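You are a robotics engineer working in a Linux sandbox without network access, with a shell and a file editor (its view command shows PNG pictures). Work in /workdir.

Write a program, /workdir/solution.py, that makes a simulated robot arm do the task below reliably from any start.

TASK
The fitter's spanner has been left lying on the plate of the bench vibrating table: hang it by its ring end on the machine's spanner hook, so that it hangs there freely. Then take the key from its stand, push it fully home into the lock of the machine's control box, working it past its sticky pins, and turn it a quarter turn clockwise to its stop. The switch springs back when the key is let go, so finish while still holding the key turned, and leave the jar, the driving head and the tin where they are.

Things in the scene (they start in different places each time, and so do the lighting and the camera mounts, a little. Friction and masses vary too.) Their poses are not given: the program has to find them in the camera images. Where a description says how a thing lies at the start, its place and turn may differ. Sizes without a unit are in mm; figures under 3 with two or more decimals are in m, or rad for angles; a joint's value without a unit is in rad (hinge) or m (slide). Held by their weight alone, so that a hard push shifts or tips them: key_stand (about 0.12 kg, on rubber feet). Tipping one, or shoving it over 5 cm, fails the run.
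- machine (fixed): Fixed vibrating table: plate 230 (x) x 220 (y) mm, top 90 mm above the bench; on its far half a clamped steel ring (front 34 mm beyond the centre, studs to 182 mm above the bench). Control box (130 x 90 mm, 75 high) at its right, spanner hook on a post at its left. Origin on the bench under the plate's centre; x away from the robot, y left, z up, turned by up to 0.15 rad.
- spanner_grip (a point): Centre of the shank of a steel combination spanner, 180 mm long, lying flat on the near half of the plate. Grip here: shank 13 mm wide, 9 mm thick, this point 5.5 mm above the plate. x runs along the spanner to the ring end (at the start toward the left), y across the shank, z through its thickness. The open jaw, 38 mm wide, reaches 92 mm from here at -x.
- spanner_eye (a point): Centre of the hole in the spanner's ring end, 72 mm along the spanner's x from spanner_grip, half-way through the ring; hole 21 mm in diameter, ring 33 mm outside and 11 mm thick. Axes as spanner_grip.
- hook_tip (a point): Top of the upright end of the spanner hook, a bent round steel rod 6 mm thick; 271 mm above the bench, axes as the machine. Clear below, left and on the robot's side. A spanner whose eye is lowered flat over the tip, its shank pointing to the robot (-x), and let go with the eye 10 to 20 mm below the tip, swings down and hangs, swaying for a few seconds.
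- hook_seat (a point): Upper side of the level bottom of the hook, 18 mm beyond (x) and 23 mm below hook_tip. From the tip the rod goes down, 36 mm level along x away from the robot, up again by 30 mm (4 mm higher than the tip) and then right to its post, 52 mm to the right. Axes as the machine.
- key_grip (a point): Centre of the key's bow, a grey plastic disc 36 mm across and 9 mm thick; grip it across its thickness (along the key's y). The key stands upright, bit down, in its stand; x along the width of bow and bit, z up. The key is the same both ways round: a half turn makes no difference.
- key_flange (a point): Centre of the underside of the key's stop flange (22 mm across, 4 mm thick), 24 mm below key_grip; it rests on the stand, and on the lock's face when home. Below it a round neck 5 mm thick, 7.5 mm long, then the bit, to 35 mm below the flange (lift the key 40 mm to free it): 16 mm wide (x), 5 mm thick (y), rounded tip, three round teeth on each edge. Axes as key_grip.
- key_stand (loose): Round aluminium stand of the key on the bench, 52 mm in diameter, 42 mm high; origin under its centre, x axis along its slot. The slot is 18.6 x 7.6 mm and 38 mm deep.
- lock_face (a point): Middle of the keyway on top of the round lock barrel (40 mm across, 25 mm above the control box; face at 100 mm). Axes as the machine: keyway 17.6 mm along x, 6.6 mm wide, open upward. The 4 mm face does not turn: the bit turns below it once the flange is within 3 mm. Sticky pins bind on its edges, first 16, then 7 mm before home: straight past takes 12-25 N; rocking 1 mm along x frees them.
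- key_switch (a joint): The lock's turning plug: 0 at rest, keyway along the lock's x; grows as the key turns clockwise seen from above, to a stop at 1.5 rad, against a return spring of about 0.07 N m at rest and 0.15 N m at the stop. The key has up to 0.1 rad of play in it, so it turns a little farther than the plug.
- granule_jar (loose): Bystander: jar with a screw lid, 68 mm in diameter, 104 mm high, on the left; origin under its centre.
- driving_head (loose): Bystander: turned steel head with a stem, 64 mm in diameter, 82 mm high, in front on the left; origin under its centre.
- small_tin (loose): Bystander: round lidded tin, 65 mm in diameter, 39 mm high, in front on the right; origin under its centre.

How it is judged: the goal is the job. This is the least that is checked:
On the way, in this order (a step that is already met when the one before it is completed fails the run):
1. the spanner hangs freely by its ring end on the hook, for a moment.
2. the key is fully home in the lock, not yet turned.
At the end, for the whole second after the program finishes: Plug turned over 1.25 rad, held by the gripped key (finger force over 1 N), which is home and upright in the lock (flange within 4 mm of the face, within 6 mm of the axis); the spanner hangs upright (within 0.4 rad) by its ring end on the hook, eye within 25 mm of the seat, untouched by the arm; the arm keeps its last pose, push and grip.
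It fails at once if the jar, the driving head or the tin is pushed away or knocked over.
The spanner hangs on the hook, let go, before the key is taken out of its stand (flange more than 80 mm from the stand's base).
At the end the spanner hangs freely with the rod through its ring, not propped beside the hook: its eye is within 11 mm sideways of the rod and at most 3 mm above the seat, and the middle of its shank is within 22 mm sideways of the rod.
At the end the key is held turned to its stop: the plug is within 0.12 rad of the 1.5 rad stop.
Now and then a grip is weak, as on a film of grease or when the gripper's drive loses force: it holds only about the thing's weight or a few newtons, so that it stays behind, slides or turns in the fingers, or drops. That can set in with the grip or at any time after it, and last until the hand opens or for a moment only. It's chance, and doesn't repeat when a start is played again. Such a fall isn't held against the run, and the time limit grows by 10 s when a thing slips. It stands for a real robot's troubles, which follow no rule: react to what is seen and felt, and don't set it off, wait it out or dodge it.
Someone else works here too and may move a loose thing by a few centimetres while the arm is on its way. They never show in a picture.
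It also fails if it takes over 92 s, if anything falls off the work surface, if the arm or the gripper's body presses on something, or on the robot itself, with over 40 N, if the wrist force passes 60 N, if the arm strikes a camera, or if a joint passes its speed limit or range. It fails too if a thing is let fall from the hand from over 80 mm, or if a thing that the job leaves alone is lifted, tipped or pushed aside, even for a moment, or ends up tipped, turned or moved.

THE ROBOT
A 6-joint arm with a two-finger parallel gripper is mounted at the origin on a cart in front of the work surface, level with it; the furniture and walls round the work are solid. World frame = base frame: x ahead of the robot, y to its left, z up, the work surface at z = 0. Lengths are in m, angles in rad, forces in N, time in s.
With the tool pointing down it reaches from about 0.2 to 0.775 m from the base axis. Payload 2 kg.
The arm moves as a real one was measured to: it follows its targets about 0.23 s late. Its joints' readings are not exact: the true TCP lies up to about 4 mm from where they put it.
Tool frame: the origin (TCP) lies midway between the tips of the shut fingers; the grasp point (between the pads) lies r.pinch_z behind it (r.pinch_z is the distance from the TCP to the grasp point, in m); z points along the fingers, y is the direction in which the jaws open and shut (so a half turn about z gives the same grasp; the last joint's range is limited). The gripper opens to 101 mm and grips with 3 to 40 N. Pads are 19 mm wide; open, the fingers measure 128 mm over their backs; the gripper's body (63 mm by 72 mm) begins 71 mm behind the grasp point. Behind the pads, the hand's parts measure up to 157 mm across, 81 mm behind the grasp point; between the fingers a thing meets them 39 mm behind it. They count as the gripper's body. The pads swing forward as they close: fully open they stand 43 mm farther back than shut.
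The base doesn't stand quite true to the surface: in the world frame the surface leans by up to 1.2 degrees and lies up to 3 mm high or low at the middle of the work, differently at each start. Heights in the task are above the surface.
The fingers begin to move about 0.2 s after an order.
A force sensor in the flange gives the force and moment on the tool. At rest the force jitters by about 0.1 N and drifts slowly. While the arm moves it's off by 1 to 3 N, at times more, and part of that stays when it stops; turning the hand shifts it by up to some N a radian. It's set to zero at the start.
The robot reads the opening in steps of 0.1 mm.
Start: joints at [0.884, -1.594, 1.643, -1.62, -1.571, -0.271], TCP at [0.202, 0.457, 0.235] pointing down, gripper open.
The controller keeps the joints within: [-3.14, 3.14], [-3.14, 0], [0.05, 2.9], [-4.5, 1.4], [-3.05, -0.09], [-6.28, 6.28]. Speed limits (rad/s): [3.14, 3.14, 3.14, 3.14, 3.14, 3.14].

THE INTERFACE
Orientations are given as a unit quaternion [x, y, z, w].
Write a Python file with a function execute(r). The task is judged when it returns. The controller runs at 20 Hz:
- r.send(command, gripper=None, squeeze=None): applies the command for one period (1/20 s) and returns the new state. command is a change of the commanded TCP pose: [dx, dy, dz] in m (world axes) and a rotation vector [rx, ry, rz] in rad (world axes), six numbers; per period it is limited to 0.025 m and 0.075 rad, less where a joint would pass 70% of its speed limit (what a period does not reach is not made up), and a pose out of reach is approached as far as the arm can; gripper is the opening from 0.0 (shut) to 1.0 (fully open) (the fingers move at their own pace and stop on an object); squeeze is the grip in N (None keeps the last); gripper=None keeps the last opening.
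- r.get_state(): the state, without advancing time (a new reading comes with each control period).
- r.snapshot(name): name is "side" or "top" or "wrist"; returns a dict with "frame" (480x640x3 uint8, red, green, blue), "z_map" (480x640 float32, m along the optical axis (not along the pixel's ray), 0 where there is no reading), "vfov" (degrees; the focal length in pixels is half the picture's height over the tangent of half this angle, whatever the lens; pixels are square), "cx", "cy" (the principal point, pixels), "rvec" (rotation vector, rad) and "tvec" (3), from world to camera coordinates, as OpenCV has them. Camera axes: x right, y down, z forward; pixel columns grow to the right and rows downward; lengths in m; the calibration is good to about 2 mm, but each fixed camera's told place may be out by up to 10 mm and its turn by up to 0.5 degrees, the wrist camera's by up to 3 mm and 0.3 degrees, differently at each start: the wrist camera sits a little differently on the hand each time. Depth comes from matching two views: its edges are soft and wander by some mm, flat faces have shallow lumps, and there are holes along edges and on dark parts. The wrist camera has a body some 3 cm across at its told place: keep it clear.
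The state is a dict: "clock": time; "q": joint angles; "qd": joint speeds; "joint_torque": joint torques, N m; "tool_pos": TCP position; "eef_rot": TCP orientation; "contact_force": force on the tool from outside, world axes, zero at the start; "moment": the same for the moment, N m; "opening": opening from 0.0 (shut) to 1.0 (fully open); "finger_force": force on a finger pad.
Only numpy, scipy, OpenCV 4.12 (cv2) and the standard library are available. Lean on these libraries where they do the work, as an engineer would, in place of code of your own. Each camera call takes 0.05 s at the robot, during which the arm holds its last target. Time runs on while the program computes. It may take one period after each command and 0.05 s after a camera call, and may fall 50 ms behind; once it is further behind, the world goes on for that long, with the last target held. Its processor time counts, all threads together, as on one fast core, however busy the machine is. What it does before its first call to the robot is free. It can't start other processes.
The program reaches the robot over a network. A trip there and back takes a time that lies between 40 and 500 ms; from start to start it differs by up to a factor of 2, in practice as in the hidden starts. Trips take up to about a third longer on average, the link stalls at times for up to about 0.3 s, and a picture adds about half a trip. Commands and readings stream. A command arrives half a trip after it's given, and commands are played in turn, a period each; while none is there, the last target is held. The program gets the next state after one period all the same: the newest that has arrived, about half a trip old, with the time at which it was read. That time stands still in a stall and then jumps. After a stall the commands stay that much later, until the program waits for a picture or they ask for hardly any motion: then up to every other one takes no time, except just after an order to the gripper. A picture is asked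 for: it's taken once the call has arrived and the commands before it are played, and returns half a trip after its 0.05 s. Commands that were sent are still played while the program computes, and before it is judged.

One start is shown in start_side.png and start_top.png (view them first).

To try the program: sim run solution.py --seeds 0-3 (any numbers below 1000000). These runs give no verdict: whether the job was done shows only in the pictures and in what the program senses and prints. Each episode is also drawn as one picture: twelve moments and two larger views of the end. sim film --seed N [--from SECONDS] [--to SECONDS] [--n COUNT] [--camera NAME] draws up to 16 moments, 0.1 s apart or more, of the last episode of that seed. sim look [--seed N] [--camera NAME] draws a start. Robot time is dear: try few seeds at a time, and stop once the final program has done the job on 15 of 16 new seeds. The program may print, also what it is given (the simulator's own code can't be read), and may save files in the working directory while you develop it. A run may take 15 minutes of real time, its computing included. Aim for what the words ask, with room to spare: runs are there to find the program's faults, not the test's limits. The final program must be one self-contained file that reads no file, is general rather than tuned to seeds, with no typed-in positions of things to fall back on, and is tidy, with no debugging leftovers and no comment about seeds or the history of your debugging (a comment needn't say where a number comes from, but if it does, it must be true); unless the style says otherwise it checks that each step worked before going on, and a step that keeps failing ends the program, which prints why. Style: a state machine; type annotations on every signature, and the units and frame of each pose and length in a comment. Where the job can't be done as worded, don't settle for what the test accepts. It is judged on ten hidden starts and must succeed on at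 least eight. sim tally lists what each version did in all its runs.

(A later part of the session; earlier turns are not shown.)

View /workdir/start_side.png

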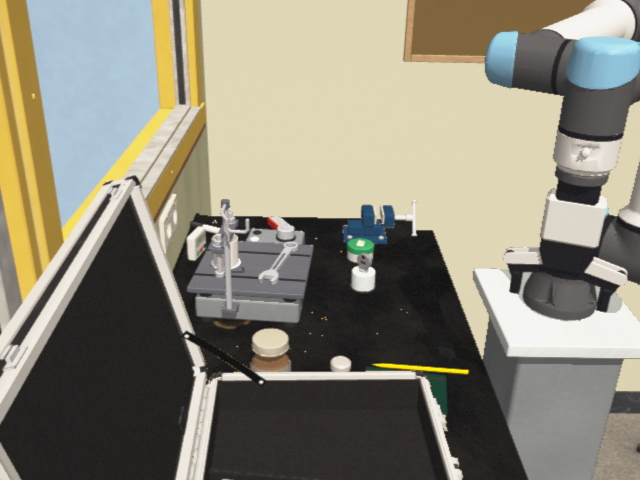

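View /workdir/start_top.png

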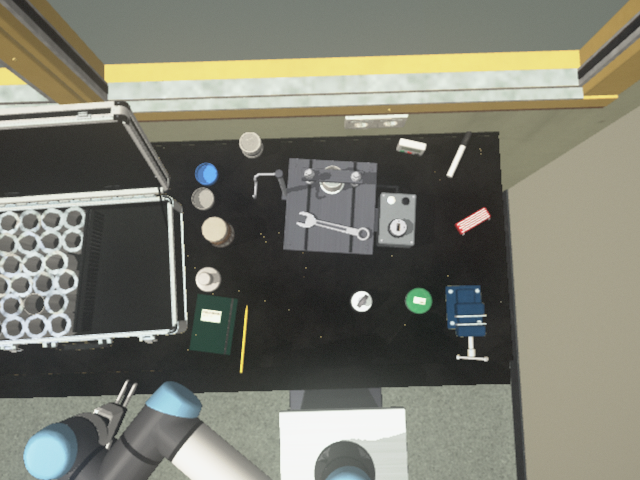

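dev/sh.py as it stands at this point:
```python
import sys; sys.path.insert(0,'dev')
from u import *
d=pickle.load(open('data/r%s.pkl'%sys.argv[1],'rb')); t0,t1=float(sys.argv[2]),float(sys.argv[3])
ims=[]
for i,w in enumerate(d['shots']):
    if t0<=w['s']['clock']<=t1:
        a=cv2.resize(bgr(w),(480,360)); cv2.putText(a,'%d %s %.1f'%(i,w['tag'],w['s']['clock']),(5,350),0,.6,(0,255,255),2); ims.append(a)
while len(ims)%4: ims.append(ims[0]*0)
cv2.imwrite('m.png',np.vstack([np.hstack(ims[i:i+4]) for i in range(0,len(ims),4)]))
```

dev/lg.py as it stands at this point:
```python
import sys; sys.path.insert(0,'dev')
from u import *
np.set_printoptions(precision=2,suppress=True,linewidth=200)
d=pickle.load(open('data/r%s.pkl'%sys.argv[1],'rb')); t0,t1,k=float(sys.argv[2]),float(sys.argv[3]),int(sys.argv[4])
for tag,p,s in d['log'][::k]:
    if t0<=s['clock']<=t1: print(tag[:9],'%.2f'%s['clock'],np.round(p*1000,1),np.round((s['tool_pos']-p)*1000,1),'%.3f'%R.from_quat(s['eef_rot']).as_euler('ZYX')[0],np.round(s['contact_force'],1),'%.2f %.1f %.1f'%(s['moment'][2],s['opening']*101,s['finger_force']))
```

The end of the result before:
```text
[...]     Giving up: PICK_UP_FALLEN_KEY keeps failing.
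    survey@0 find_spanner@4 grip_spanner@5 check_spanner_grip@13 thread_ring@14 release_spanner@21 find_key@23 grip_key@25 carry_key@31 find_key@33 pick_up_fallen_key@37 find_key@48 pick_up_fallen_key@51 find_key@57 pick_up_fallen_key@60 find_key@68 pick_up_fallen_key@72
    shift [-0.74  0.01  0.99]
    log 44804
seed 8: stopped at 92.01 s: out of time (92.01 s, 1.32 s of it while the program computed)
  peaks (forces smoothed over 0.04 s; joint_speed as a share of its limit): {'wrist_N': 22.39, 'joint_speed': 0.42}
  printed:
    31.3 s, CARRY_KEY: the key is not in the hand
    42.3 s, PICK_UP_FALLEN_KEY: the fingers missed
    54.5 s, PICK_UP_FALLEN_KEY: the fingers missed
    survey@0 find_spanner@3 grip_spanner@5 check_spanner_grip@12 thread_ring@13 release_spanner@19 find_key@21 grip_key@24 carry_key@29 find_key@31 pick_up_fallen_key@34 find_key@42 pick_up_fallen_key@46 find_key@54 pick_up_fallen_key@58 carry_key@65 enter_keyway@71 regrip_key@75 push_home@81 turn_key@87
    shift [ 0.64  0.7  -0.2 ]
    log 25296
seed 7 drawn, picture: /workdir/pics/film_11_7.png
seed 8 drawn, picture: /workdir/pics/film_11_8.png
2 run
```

```bash
cd /workdir; python3 dev/sh.py 44804 33 99; cp m.png m2.png;  python3 dev/sh.py 25296 31 99; python3 dev/lg.py 44804 55 57.5 2; python3 dev/lg.py 25296 39 42 2;  python3 dev/lg.py 25296 52 54 2; python3 dev/lg.py 85237 49 63 8
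```

View /workdir/m2.png

View /workdir/m.png

```text
pick_up_f 55.05 [586.6  64.3 107.7] [-0.1  0.   0.2] -0.101 [-1.7 -2.3  0.1] -0.02 50.0 0.0
pick_up_f 55.16 [586.6  64.3 107.7] [-0.1  0.   0.1] -0.101 [-1.9 -1.9 -0. ] -0.02 50.0 0.0
pick_up_f 55.25 [586.6  64.3 107.7] [-0.1  0.   0.1] -0.101 [-1.5 -2.2  0.2] -0.02 44.9 0.0
pick_up_f 55.35 [586.6  64.3 107.7] [-0.1  0.   0.1] -0.101 [-1.9 -1.7  0.9] 0.06 32.3 0.7
pick_up_f 55.45 [586.6  64.3 107.7] [ 0.4 -0.1  1.1] -0.101 [-2.6 -3.6  7.8] -0.39 19.8 3.9
pick_up_f 55.55 [586.6  64.3 107.7] [ 0.7 -0.1  1.7] -0.101 [-3.8 -2.6 11.4] -0.19 7.1 5.8
pick_up_f 55.65 [586.6  64.3 107.7] [ 0.8 -0.1  1.9] -0.101 [-1.8 -1.7 10.9] 0.05 0.4 5.1
pick_up_f 55.75 [586.6  64.3 107.7] [ 0.8 -0.1  1.9] -0.101 [-1.8 -1.9 10.6] 0.00 0.3 5.1
pick_up_f 55.85 [586.6  64.3 107.7] [ 0.8 -0.1  1.9] -0.101 [-1.7 -2.1 10.6] -0.00 0.3 5.1
pick_up_f 55.95 [586.6  64.3 107.7] [ 0.8 -0.1  1.9] -0.101 [-1.8 -2.  10.8] -0.01 0.3 5.1
pick_up_f 56.05 [586.6  64.3 107.7] [ 0.8 -0.1  1.9] -0.101 [-1.8 -1.9 11.1] -0.01 0.3 5.1
pick_up_f 56.15 [586.6  64.3 107.7] [ 0.8 -0.1  1.9] -0.101 [-1.6 -1.7 10.8] -0.01 0.3 5.1
pick_up_f 56.25 [586.6  64.3 107.7] [ 0.6 -0.1  1.5] -0.101 [-1.7 -2.2  7.1] -0.11 11.5 3.2
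pick_up_f 56.35 [586.6  64.3 107.7] [ 0.2 -0.   0.8] -0.101 [-1.4 -2.3  2.3] -0.04 24.4 0.7
pick_up_f 56.45 [586.6  64.3 107.7] [-0.1  0.   0.2] -0.101 [-1.6 -2.3  0.6] -0.02 37.2 0.0
pick_up_f 56.56 [586.6  64.3 107.7] [-0.1  0.   0.1] -0.101 [-1.7 -2.1  0.7] -0.02 50.9 0.0
pick_up_f 56.65 [586.6  64.3 107.7] [-0.1  0.   0.1] -0.101 [-1.4 -2.5  0.5] -0.02 53.0 0.0
pick_up_f 56.75 [586.6  64.2 109.4] [-0.1  0.1 -1.6] -0.101 [-1.6 -2.1  0.5] -0.03 53.0 0.0
pick_up_f 56.85 [586.6  64.2 114. ] [-0.1  0.1 -6.2] -0.101 [-1.4 -1.6  0.5] -0.02 53.0 0.0
pick_up_f 56.95 [586.5  64.  120.6] [ -0.    0.2 -12.2] -0.101 [-1.3 -1.9  0.1] -0.01 53.0 0.0
pick_up_f 57.05 [586.5  63.9 128.2] [  0.    0.3 -17.7] -0.101 [-1.5 -2.6  0.1] -0.02 53.0 0.0
pick_up_f 57.15 [586.4  63.8 136.1] [  0.1   0.3 -21.5] -0.101 [-2.3 -2.3  0.1] -0.01 53.0 0.0
pick_up_f 57.25 [586.3  63.7 143.3] [  0.1   0.4 -22.9] -0.101 [-1.3 -3.1  0.6] -0.02 53.0 0.0
pick_up_f 57.35 [586.3  63.6 149. ] [  0.2   0.3 -21.7] -0.101 [-1.4 -2.2  0. ] -0.01 53.0 0.0
pick_up_f 57.46 [586.3  63.5 152.3] [  0.2   0.3 -17.1] -0.101 [-1.9 -1.9  0.5] -0.02 53.0 0.0
pick_up_f 39.06 [424.4 -73.6  25.6] [-1.  -0.7  7.6] -1.469 [ 2.7  7.5 -2.5] 0.06 50.0 0.0
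pick_up_f 39.15 [424.3 -73.6  21.9] [-0.4 -0.3  8.9] -1.468 [ 2.4  7.5 -3. ] 0.05 50.0 0.0
pick_up_f 39.26 [424.3 -73.6  18.6] [-0.1 -0.1  9.2] -1.468 [ 2.4  6.6 -3.2] 0.03 50.0 0.0
pick_up_f 39.36 [424.3 -73.6  16.6] [-0. -0.  8.] -1.467 [ 2.6  6.8 -2.8] 0.03 50.0 0.0
pick_up_f 39.45 [424.3 -73.6  16.3] [0.  0.  5.3] -1.467 [ 2.9  6.4 -3.8] 0.03 50.0 0.0
pick_up_f 39.56 [424.3 -73.6  16.3] [0.  0.  2.6] -1.467 [ 2.8  6.3 -3.6] 0.04 50.0 0.0
pick_up_f 39.66 [424.3 -73.6  16.3] [-0.  -0.   1.2] -1.467 [ 2.4  6.4 -3.3] 0.04 50.0 0.0
pick_up_f 39.76 [424.3 -73.6  16.3] [-0.  -0.   0.5] -1.467 [ 2.5  6.6 -3.3] 0.02 50.0 0.0
pick_up_f 39.86 [424.3 -73.6  16.3] [-0.   0.   0.2] -1.467 [ 2.4  7.2 -3.4] 0.04 50.0 0.0
pick_up_f 39.96 [424.3 -73.6  16.3] [-0.  -0.   0.1] -1.467 [ 2.6  6.6 -3.3] 0.01 50.0 0.0
pick_up_f 40.06 [424.3 -73.6  16.3] [-0.  0.  0.] -1.467 [ 2.5  6.7 -3.1] 0.03 50.0 0.0
pick_up_f 40.15 [424.3 -73.6  16.3] [-0.  0.  0.] -1.467 [ 2.6  6.7 -3.2] 0.04 46.9 0.0
pick_up_f 40.26 [424.3 -73.6  16.3] [ 0. -0.  0.] -1.467 [ 3.4  6.9 -1.7] 0.17 33.4 0.9
pick_up_f 40.36 [424.3 -73.6  16.3] [ 0.6 -0.2  0.7] -1.469 [4.6 8.6 6. ] 0.53 21.0 7.2
pick_up_f 40.46 [424.3 -73.6  16.3] [ 0.8 -0.6  1.5] -1.470 [-2.3  8.4 16.5] -1.03 8.4 10.2
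pick_up_f 40.56 [424.3 -73.6  16.3] [ 1.2 -0.6  1.8] -1.471 [ 3.3  6.8 13.8] 0.21 0.5 8.4
pick_up_f 40.66 [424.3 -73.6  16.3] [ 1.2 -0.7  1.8] -1.471 [ 3.1  7.  14.2] 0.24 0.5 8.7
pick_up_f 40.76 [424.3 -73.6  16.3] [ 1.2 -0.7  1.8] -1.471 [ 3.3  7.5 14.2] 0.22 0.5 8.7
pick_up_f 40.86 [424.3 -73.6  16.3] [ 1.1 -0.7  1.8] -1.471 [ 3.7  7.1 14.2] 0.24 0.5 8.7
pick_up_f 40.96 [424.3 -73.6  16.3] [ 1.2 -0.7  1.8] -1.471 [ 3.6  7.2 13.9] 0.23 0.5 8.7
pick_up_f 41.06 [424.3 -73.6  16.3] [ 1.1 -0.7  1.7] -1.471 [ 2.8  6.8 11.5] 0.14 4.3 7.3
pick_up_f 41.16 [424.3 -73.6  16.3] [ 0.7 -0.4  1.2] -1.470 [2.8 6.5 5.3] 0.05 17.0 4.3
pick_up_f 41.26 [424.3 -73.6  16.3] [ 0.2 -0.1  0.4] -1.468 [ 2.4  7.3 -3.2] 0.02 29.9 0.4
pick_up_f 41.36 [424.3 -73.6  16.3] [0. 0. 0.] -1.467 [ 2.6  6.9 -3.5] 0.02 42.7 0.0
pick_up_f 41.46 [424.3 -73.6  16.3] [0. 0. 0.] -1.467 [ 2.7  7.1 -3.8] 0.03 52.8 0.0
pick_up_f 41.56 [424.3 -73.6  16.7] [-0.  -0.  -0.5] -1.467 [ 3.1  6.8 -3.7] 0.03 53.0 0.0
pick_up_f 41.66 [424.3 -73.6  20. ] [-0.  -0.  -3.7] -1.467 [ 2.8  7.  -3.7] 0.03 53.0 0.0
pick_up_f 41.75 [424.4 -73.6  25.7] [-0.1 -0.1 -9. ] -1.467 [ 2.4  7.5 -3.8] 0.03 53.0 0.0
pick_up_f 41.86 [424.4 -73.5  32.9] [ -0.1  -0.1 -14.1] -1.467 [ 3.3  6.7 -3.6] 0.03 53.0 0.0
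pick_up_f 41.95 [424.4 -73.5  40.7] [ -0.1  -0.1 -18.4] -1.467 [ 3.   6.5 -3.4] 0.02 53.0 0.0
pick_up_f 52.06 [425.2 -79.5  16. ] [-0.   0.   0.1] -1.356 [ 2.7  6.9 -3.1] 0.01 50.0 0.0
pick_up_f 52.15 [425.2 -79.5  16. ] [-0.  -0.   0.1] -1.356 [ 2.5  7.3 -2.7] 0.01 50.0 0.0
pick_up_f 52.26 [425.2 -79.5  16. ] [-0. -0.  0.] -1.356 [ 2.8  6.8 -2.8] 0.01 50.0 0.0
pick_up_f 52.35 [425.2 -79.5  16. ] [-0. -0.  0.] -1.356 [ 2.6  6.8 -3.1] 0.02 40.8 0.0
pick_up_f 52.46 [425.2 -79.5  16. ] [ 0.3 -0.1  0.4] -1.357 [4.2 8.4 3.2] 0.37 27.2 4.2
pick_up_f 52.56 [425.2 -79.5  16. ] [ 0.8 -0.3  1.2] -1.358 [ 5.5 10.2 10.6] 0.70 15.1 12.6
pick_up_f 52.66 [425.2 -79.5  16. ] [ 0.9 -0.8  1.9] -1.358 [-3.6  7.8 19.9] -1.36 2.1 11.6
pick_up_f 52.76 [425.2 -79.5  16. ] [ 0.9 -0.9  2. ] -1.359 [-0.4  7.1 17.7] -0.76 0.5 10.3
pick_up_f 52.86 [425.2 -79.5  16. ] [ 0.9 -0.9  2. ] -1.359 [-0.5  6.8 17.8] -0.75 0.5 10.3
pick_up_f 52.96 [425.2 -79.5  16. ] [ 0.9 -0.9  2. ] -1.359 [-0.7  6.8 18. ] -0.74 0.5 10.3
pick_up_f 53.06 [425.2 -79.5  16. ] [ 0.9 -0.9  2. ] -1.359 [-0.7  7.1 18.1] -0.76 0.5 10.3
pick_up_f 53.16 [425.2 -79.5  16. ] [ 0.9 -0.9  2. ] -1.359 [-0.7  6.5 17.9] -0.76 0.5 10.3
pick_up_f 53.26 [425.2 -79.5  16. ] [ 1.  -0.6  1.7] -1.360 [4.3 6.9 9.6] 0.49 10.6 6.5
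pick_up_f 53.36 [425.2 -79.5  16. ] [ 0.6 -0.3  0.9] -1.358 [3.2 6.9 0.9] 0.15 23.5 2.2
pick_up_f 53.46 [425.2 -79.5  16. ] [ 0.  -0.   0.1] -1.356 [ 2.8  7.  -3. ] 0.01 36.4 0.0
pick_up_f 53.56 [425.2 -79.5  16. ] [-0. -0.  0.] -1.356 [ 2.8  7.  -3.2] 0.01 49.1 0.0
pick_up_f 53.66 [425.2 -79.5  16. ] [0. 0. 0.] -1.356 [ 2.8  7.1 -3.4] 0.02 53.0 0.0
pick_up_f 53.76 [425.2 -79.5  17.7] [-0.  -0.  -1.7] -1.356 [ 2.7  6.9 -3.3] 0.02 53.0 0.0
pick_up_f 53.86 [425.2 -79.5  22.3] [-0.1 -0.  -6.2] -1.356 [ 2.8  6.6 -3.5] 0.03 53.0 0.0
pick_up_f 53.96 [425.2 -79.4  28.9] [ -0.1  -0.1 -11.6] -1.355 [ 2.5  6.7 -3.9] 0.02 53.0 0.0
enter_key 49.33 [ 603.2 -163.6  145.1] [-12.2   1.1  10.2] -0.040 [ 2.2 -2.2 -0.4] 0.11 8.0 34.2
enter_key 49.73 [ 604.7 -163.8  143.9] [-1.1  0.1  0.7] -0.040 [ 1.2 -2.6 -0.5] 0.11 8.0 34.2
enter_key 50.12 [ 604.7 -163.8  142.3] [-0.   0.   1.4] -0.040 [ 1.6 -2.4 -0.7] 0.09 8.0 34.2
enter_key 50.52 [ 604.6 -163.7  139.2] [-0.   0.   1.9] -0.040 [ 1.6 -2.3 -0.3] 0.11 8.0 34.2
enter_key 50.92 [ 604.6 -163.7  136.2] [-0.  0.  2.] -0.040 [ 1.8 -2.9 -0.5] 0.11 8.0 34.2
enter_key 51.33 [ 604.5 -163.7  133.1] [-0.  0.  2.] -0.040 [ 1.5 -2.6 -0.8] 0.11 8.0 34.2
enter_key 51.73 [ 604.5 -163.7  131.9] [-0.   0.   0.4] -0.040 [ 1.8 -2.6 -0.2] 0.11 8.0 34.2
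push_home 52.32 [ 606.6 -162.2  129.8] [-1.4 -0.5  1.5] -0.040 [ 0.8 -2.5 -0.3] 0.10 8.0 34.2
push_home 52.72 [ 602.5 -162.   127.3] [ 1.8 -0.4  1.6] -0.040 [ 1.9 -4.1 -0.1] 0.12 8.0 34.2
push_home 53.12 [ 606.5 -162.1  124.6] [-1.9 -0.1  1.8] -0.040 [ 1.6 -3.8 -0.7] 0.11 8.0 34.2
push_home 53.52 [ 602.4 -162.   122. ] [ 1.9 -0.4  1.7] -0.040 [ 1.5 -3.8  1.4] 0.13 8.0 34.4
push_home 53.92 [ 606.4 -162.1  120.5] [-1.6 -0.3  1.9] -0.040 [-1.8 -3.  11.2] 0.12 8.0 36.1
push_home 54.32 [ 602.4 -162.   119.8] [ 2.1 -0.4  1.1] -0.040 [ 3.1 -3.5  4. ] 0.12 8.0 34.8
push_home 54.72 [ 606.4 -162.1  117.7] [-1.8 -0.2  1.6] -0.040 [ 1.4 -4.3 -0.4] 0.11 8.0 34.3
push_home 55.12 [ 602.3 -161.9  115.1] [ 1.9 -0.4  1.7] -0.040 [ 2.1 -4.3 -0.3] 0.12 8.0 34.2
push_home 55.52 [ 606.3 -162.1  112.3] [-1.9 -0.2  2. ] -0.040 [-1.1 -3.3  4.7] 0.12 8.0 35.1
push_home 55.92 [ 602.2 -161.9  111. ] [ 2.2 -0.5  1.6] -0.040 [ 1.5 -3.5  8.5] 0.11 8.0 35.6
push_home 56.32 [ 606.  -162.   109.6] [-1.4 -0.3  1.7] -0.040 [-0.3 -3.7  6.5] 0.12 8.0 35.3
push_home 56.72 [ 604.1 -162.   107.2] [ 0.2 -0.3  1.6] -0.040 [ 2.2 -4.2 -0.1] 0.11 8.0 34.5
push_home 57.12 [ 604.2 -161.9  105.5] [-0.  -0.3  0.9] -0.040 [ 0.6 -4.   3.9] 0.12 8.0 35.3
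turn_key 57.70 [ 604.2 -161.9  105.5] [ 0.2 -0.3  0.8] -0.040 [-0.6 -3.   8.8] 0.10 8.0 36.0
turn_key 58.10 [ 604.2 -161.9  105.5] [ 0.3 -0.4  0.8] -0.070 [ 1.1 -3.7  8. ] 0.14 8.0 35.8
turn_key 58.50 [ 604.2 -161.9  105.5] [ 0.2 -0.8  0.8] -0.241 [-0.  -5.9  7.4] 0.23 8.0 35.8
turn_key 58.90 [ 604.3 -161.8  105.5] [ 0.2 -0.7  0.8] -0.548 [ 0.3 -8.1  1.2] 0.18 9.7 1.1
turn_key 59.30 [ 604.3 -161.7  105.5] [ 0.1 -0.5  0.5] -0.867 [-0.5 -6.9  4.4] 0.32 10.6 4.9
turn_key 59.70 [ 604.4 -161.7  105.5] [ 0.1 -0.4  0.5] -1.187 [ 0.2 -7.5  3.4] 0.36 11.0 5.1
turn_key 60.10 [ 604.4 -161.7  105.5] [ 0.2 -0.3  0.4] -1.464 [-0.7 -6.2  4.2] 0.35 11.4 5.3
turn_key 60.50 [ 604.4 -161.7  105.5] [ 0.3 -0.3  0.4] -1.575 [-0.4 -7.1  3. ] 0.32 11.5 5.3
turn_key 60.90 [ 604.4 -161.8  105.5] [ 0.3 -0.3  0.4] -1.486 [-0.3 -6.7  3.3] 0.28 11.5 3.7
turn_key 61.30 [ 604.3 -161.8  105.5] [ 0.2 -0.3  0.4] -1.143 [-1.7 -6.1  4.5] 0.27 11.5 2.7
turn_key 61.70 [ 604.2 -161.9  105.5] [ 0.1 -0.4  0.4] -0.685 [ 0.9 -6.3  5.4] 0.21 11.4 2.4
turn_key 62.10 [ 604.2 -161.9  105.5] [ 0.1 -0.5  0.4] -0.272 [ 0.6 -6.2  3.7] 0.16 11.0 2.3
turn_key 62.50 [ 604.2 -161.9  105.5] [ 0.  -0.3  0.3] -0.063 [ 0.7 -4.1  3. ] 0.12 8.9 2.4
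regrip_ke 62.90 [ 604.2 -161.9  105.5] [ 0.1 -0.3  0.4] -0.041 [ 0.4 -3.4  5. ] 0.11 8.0 35.6
```

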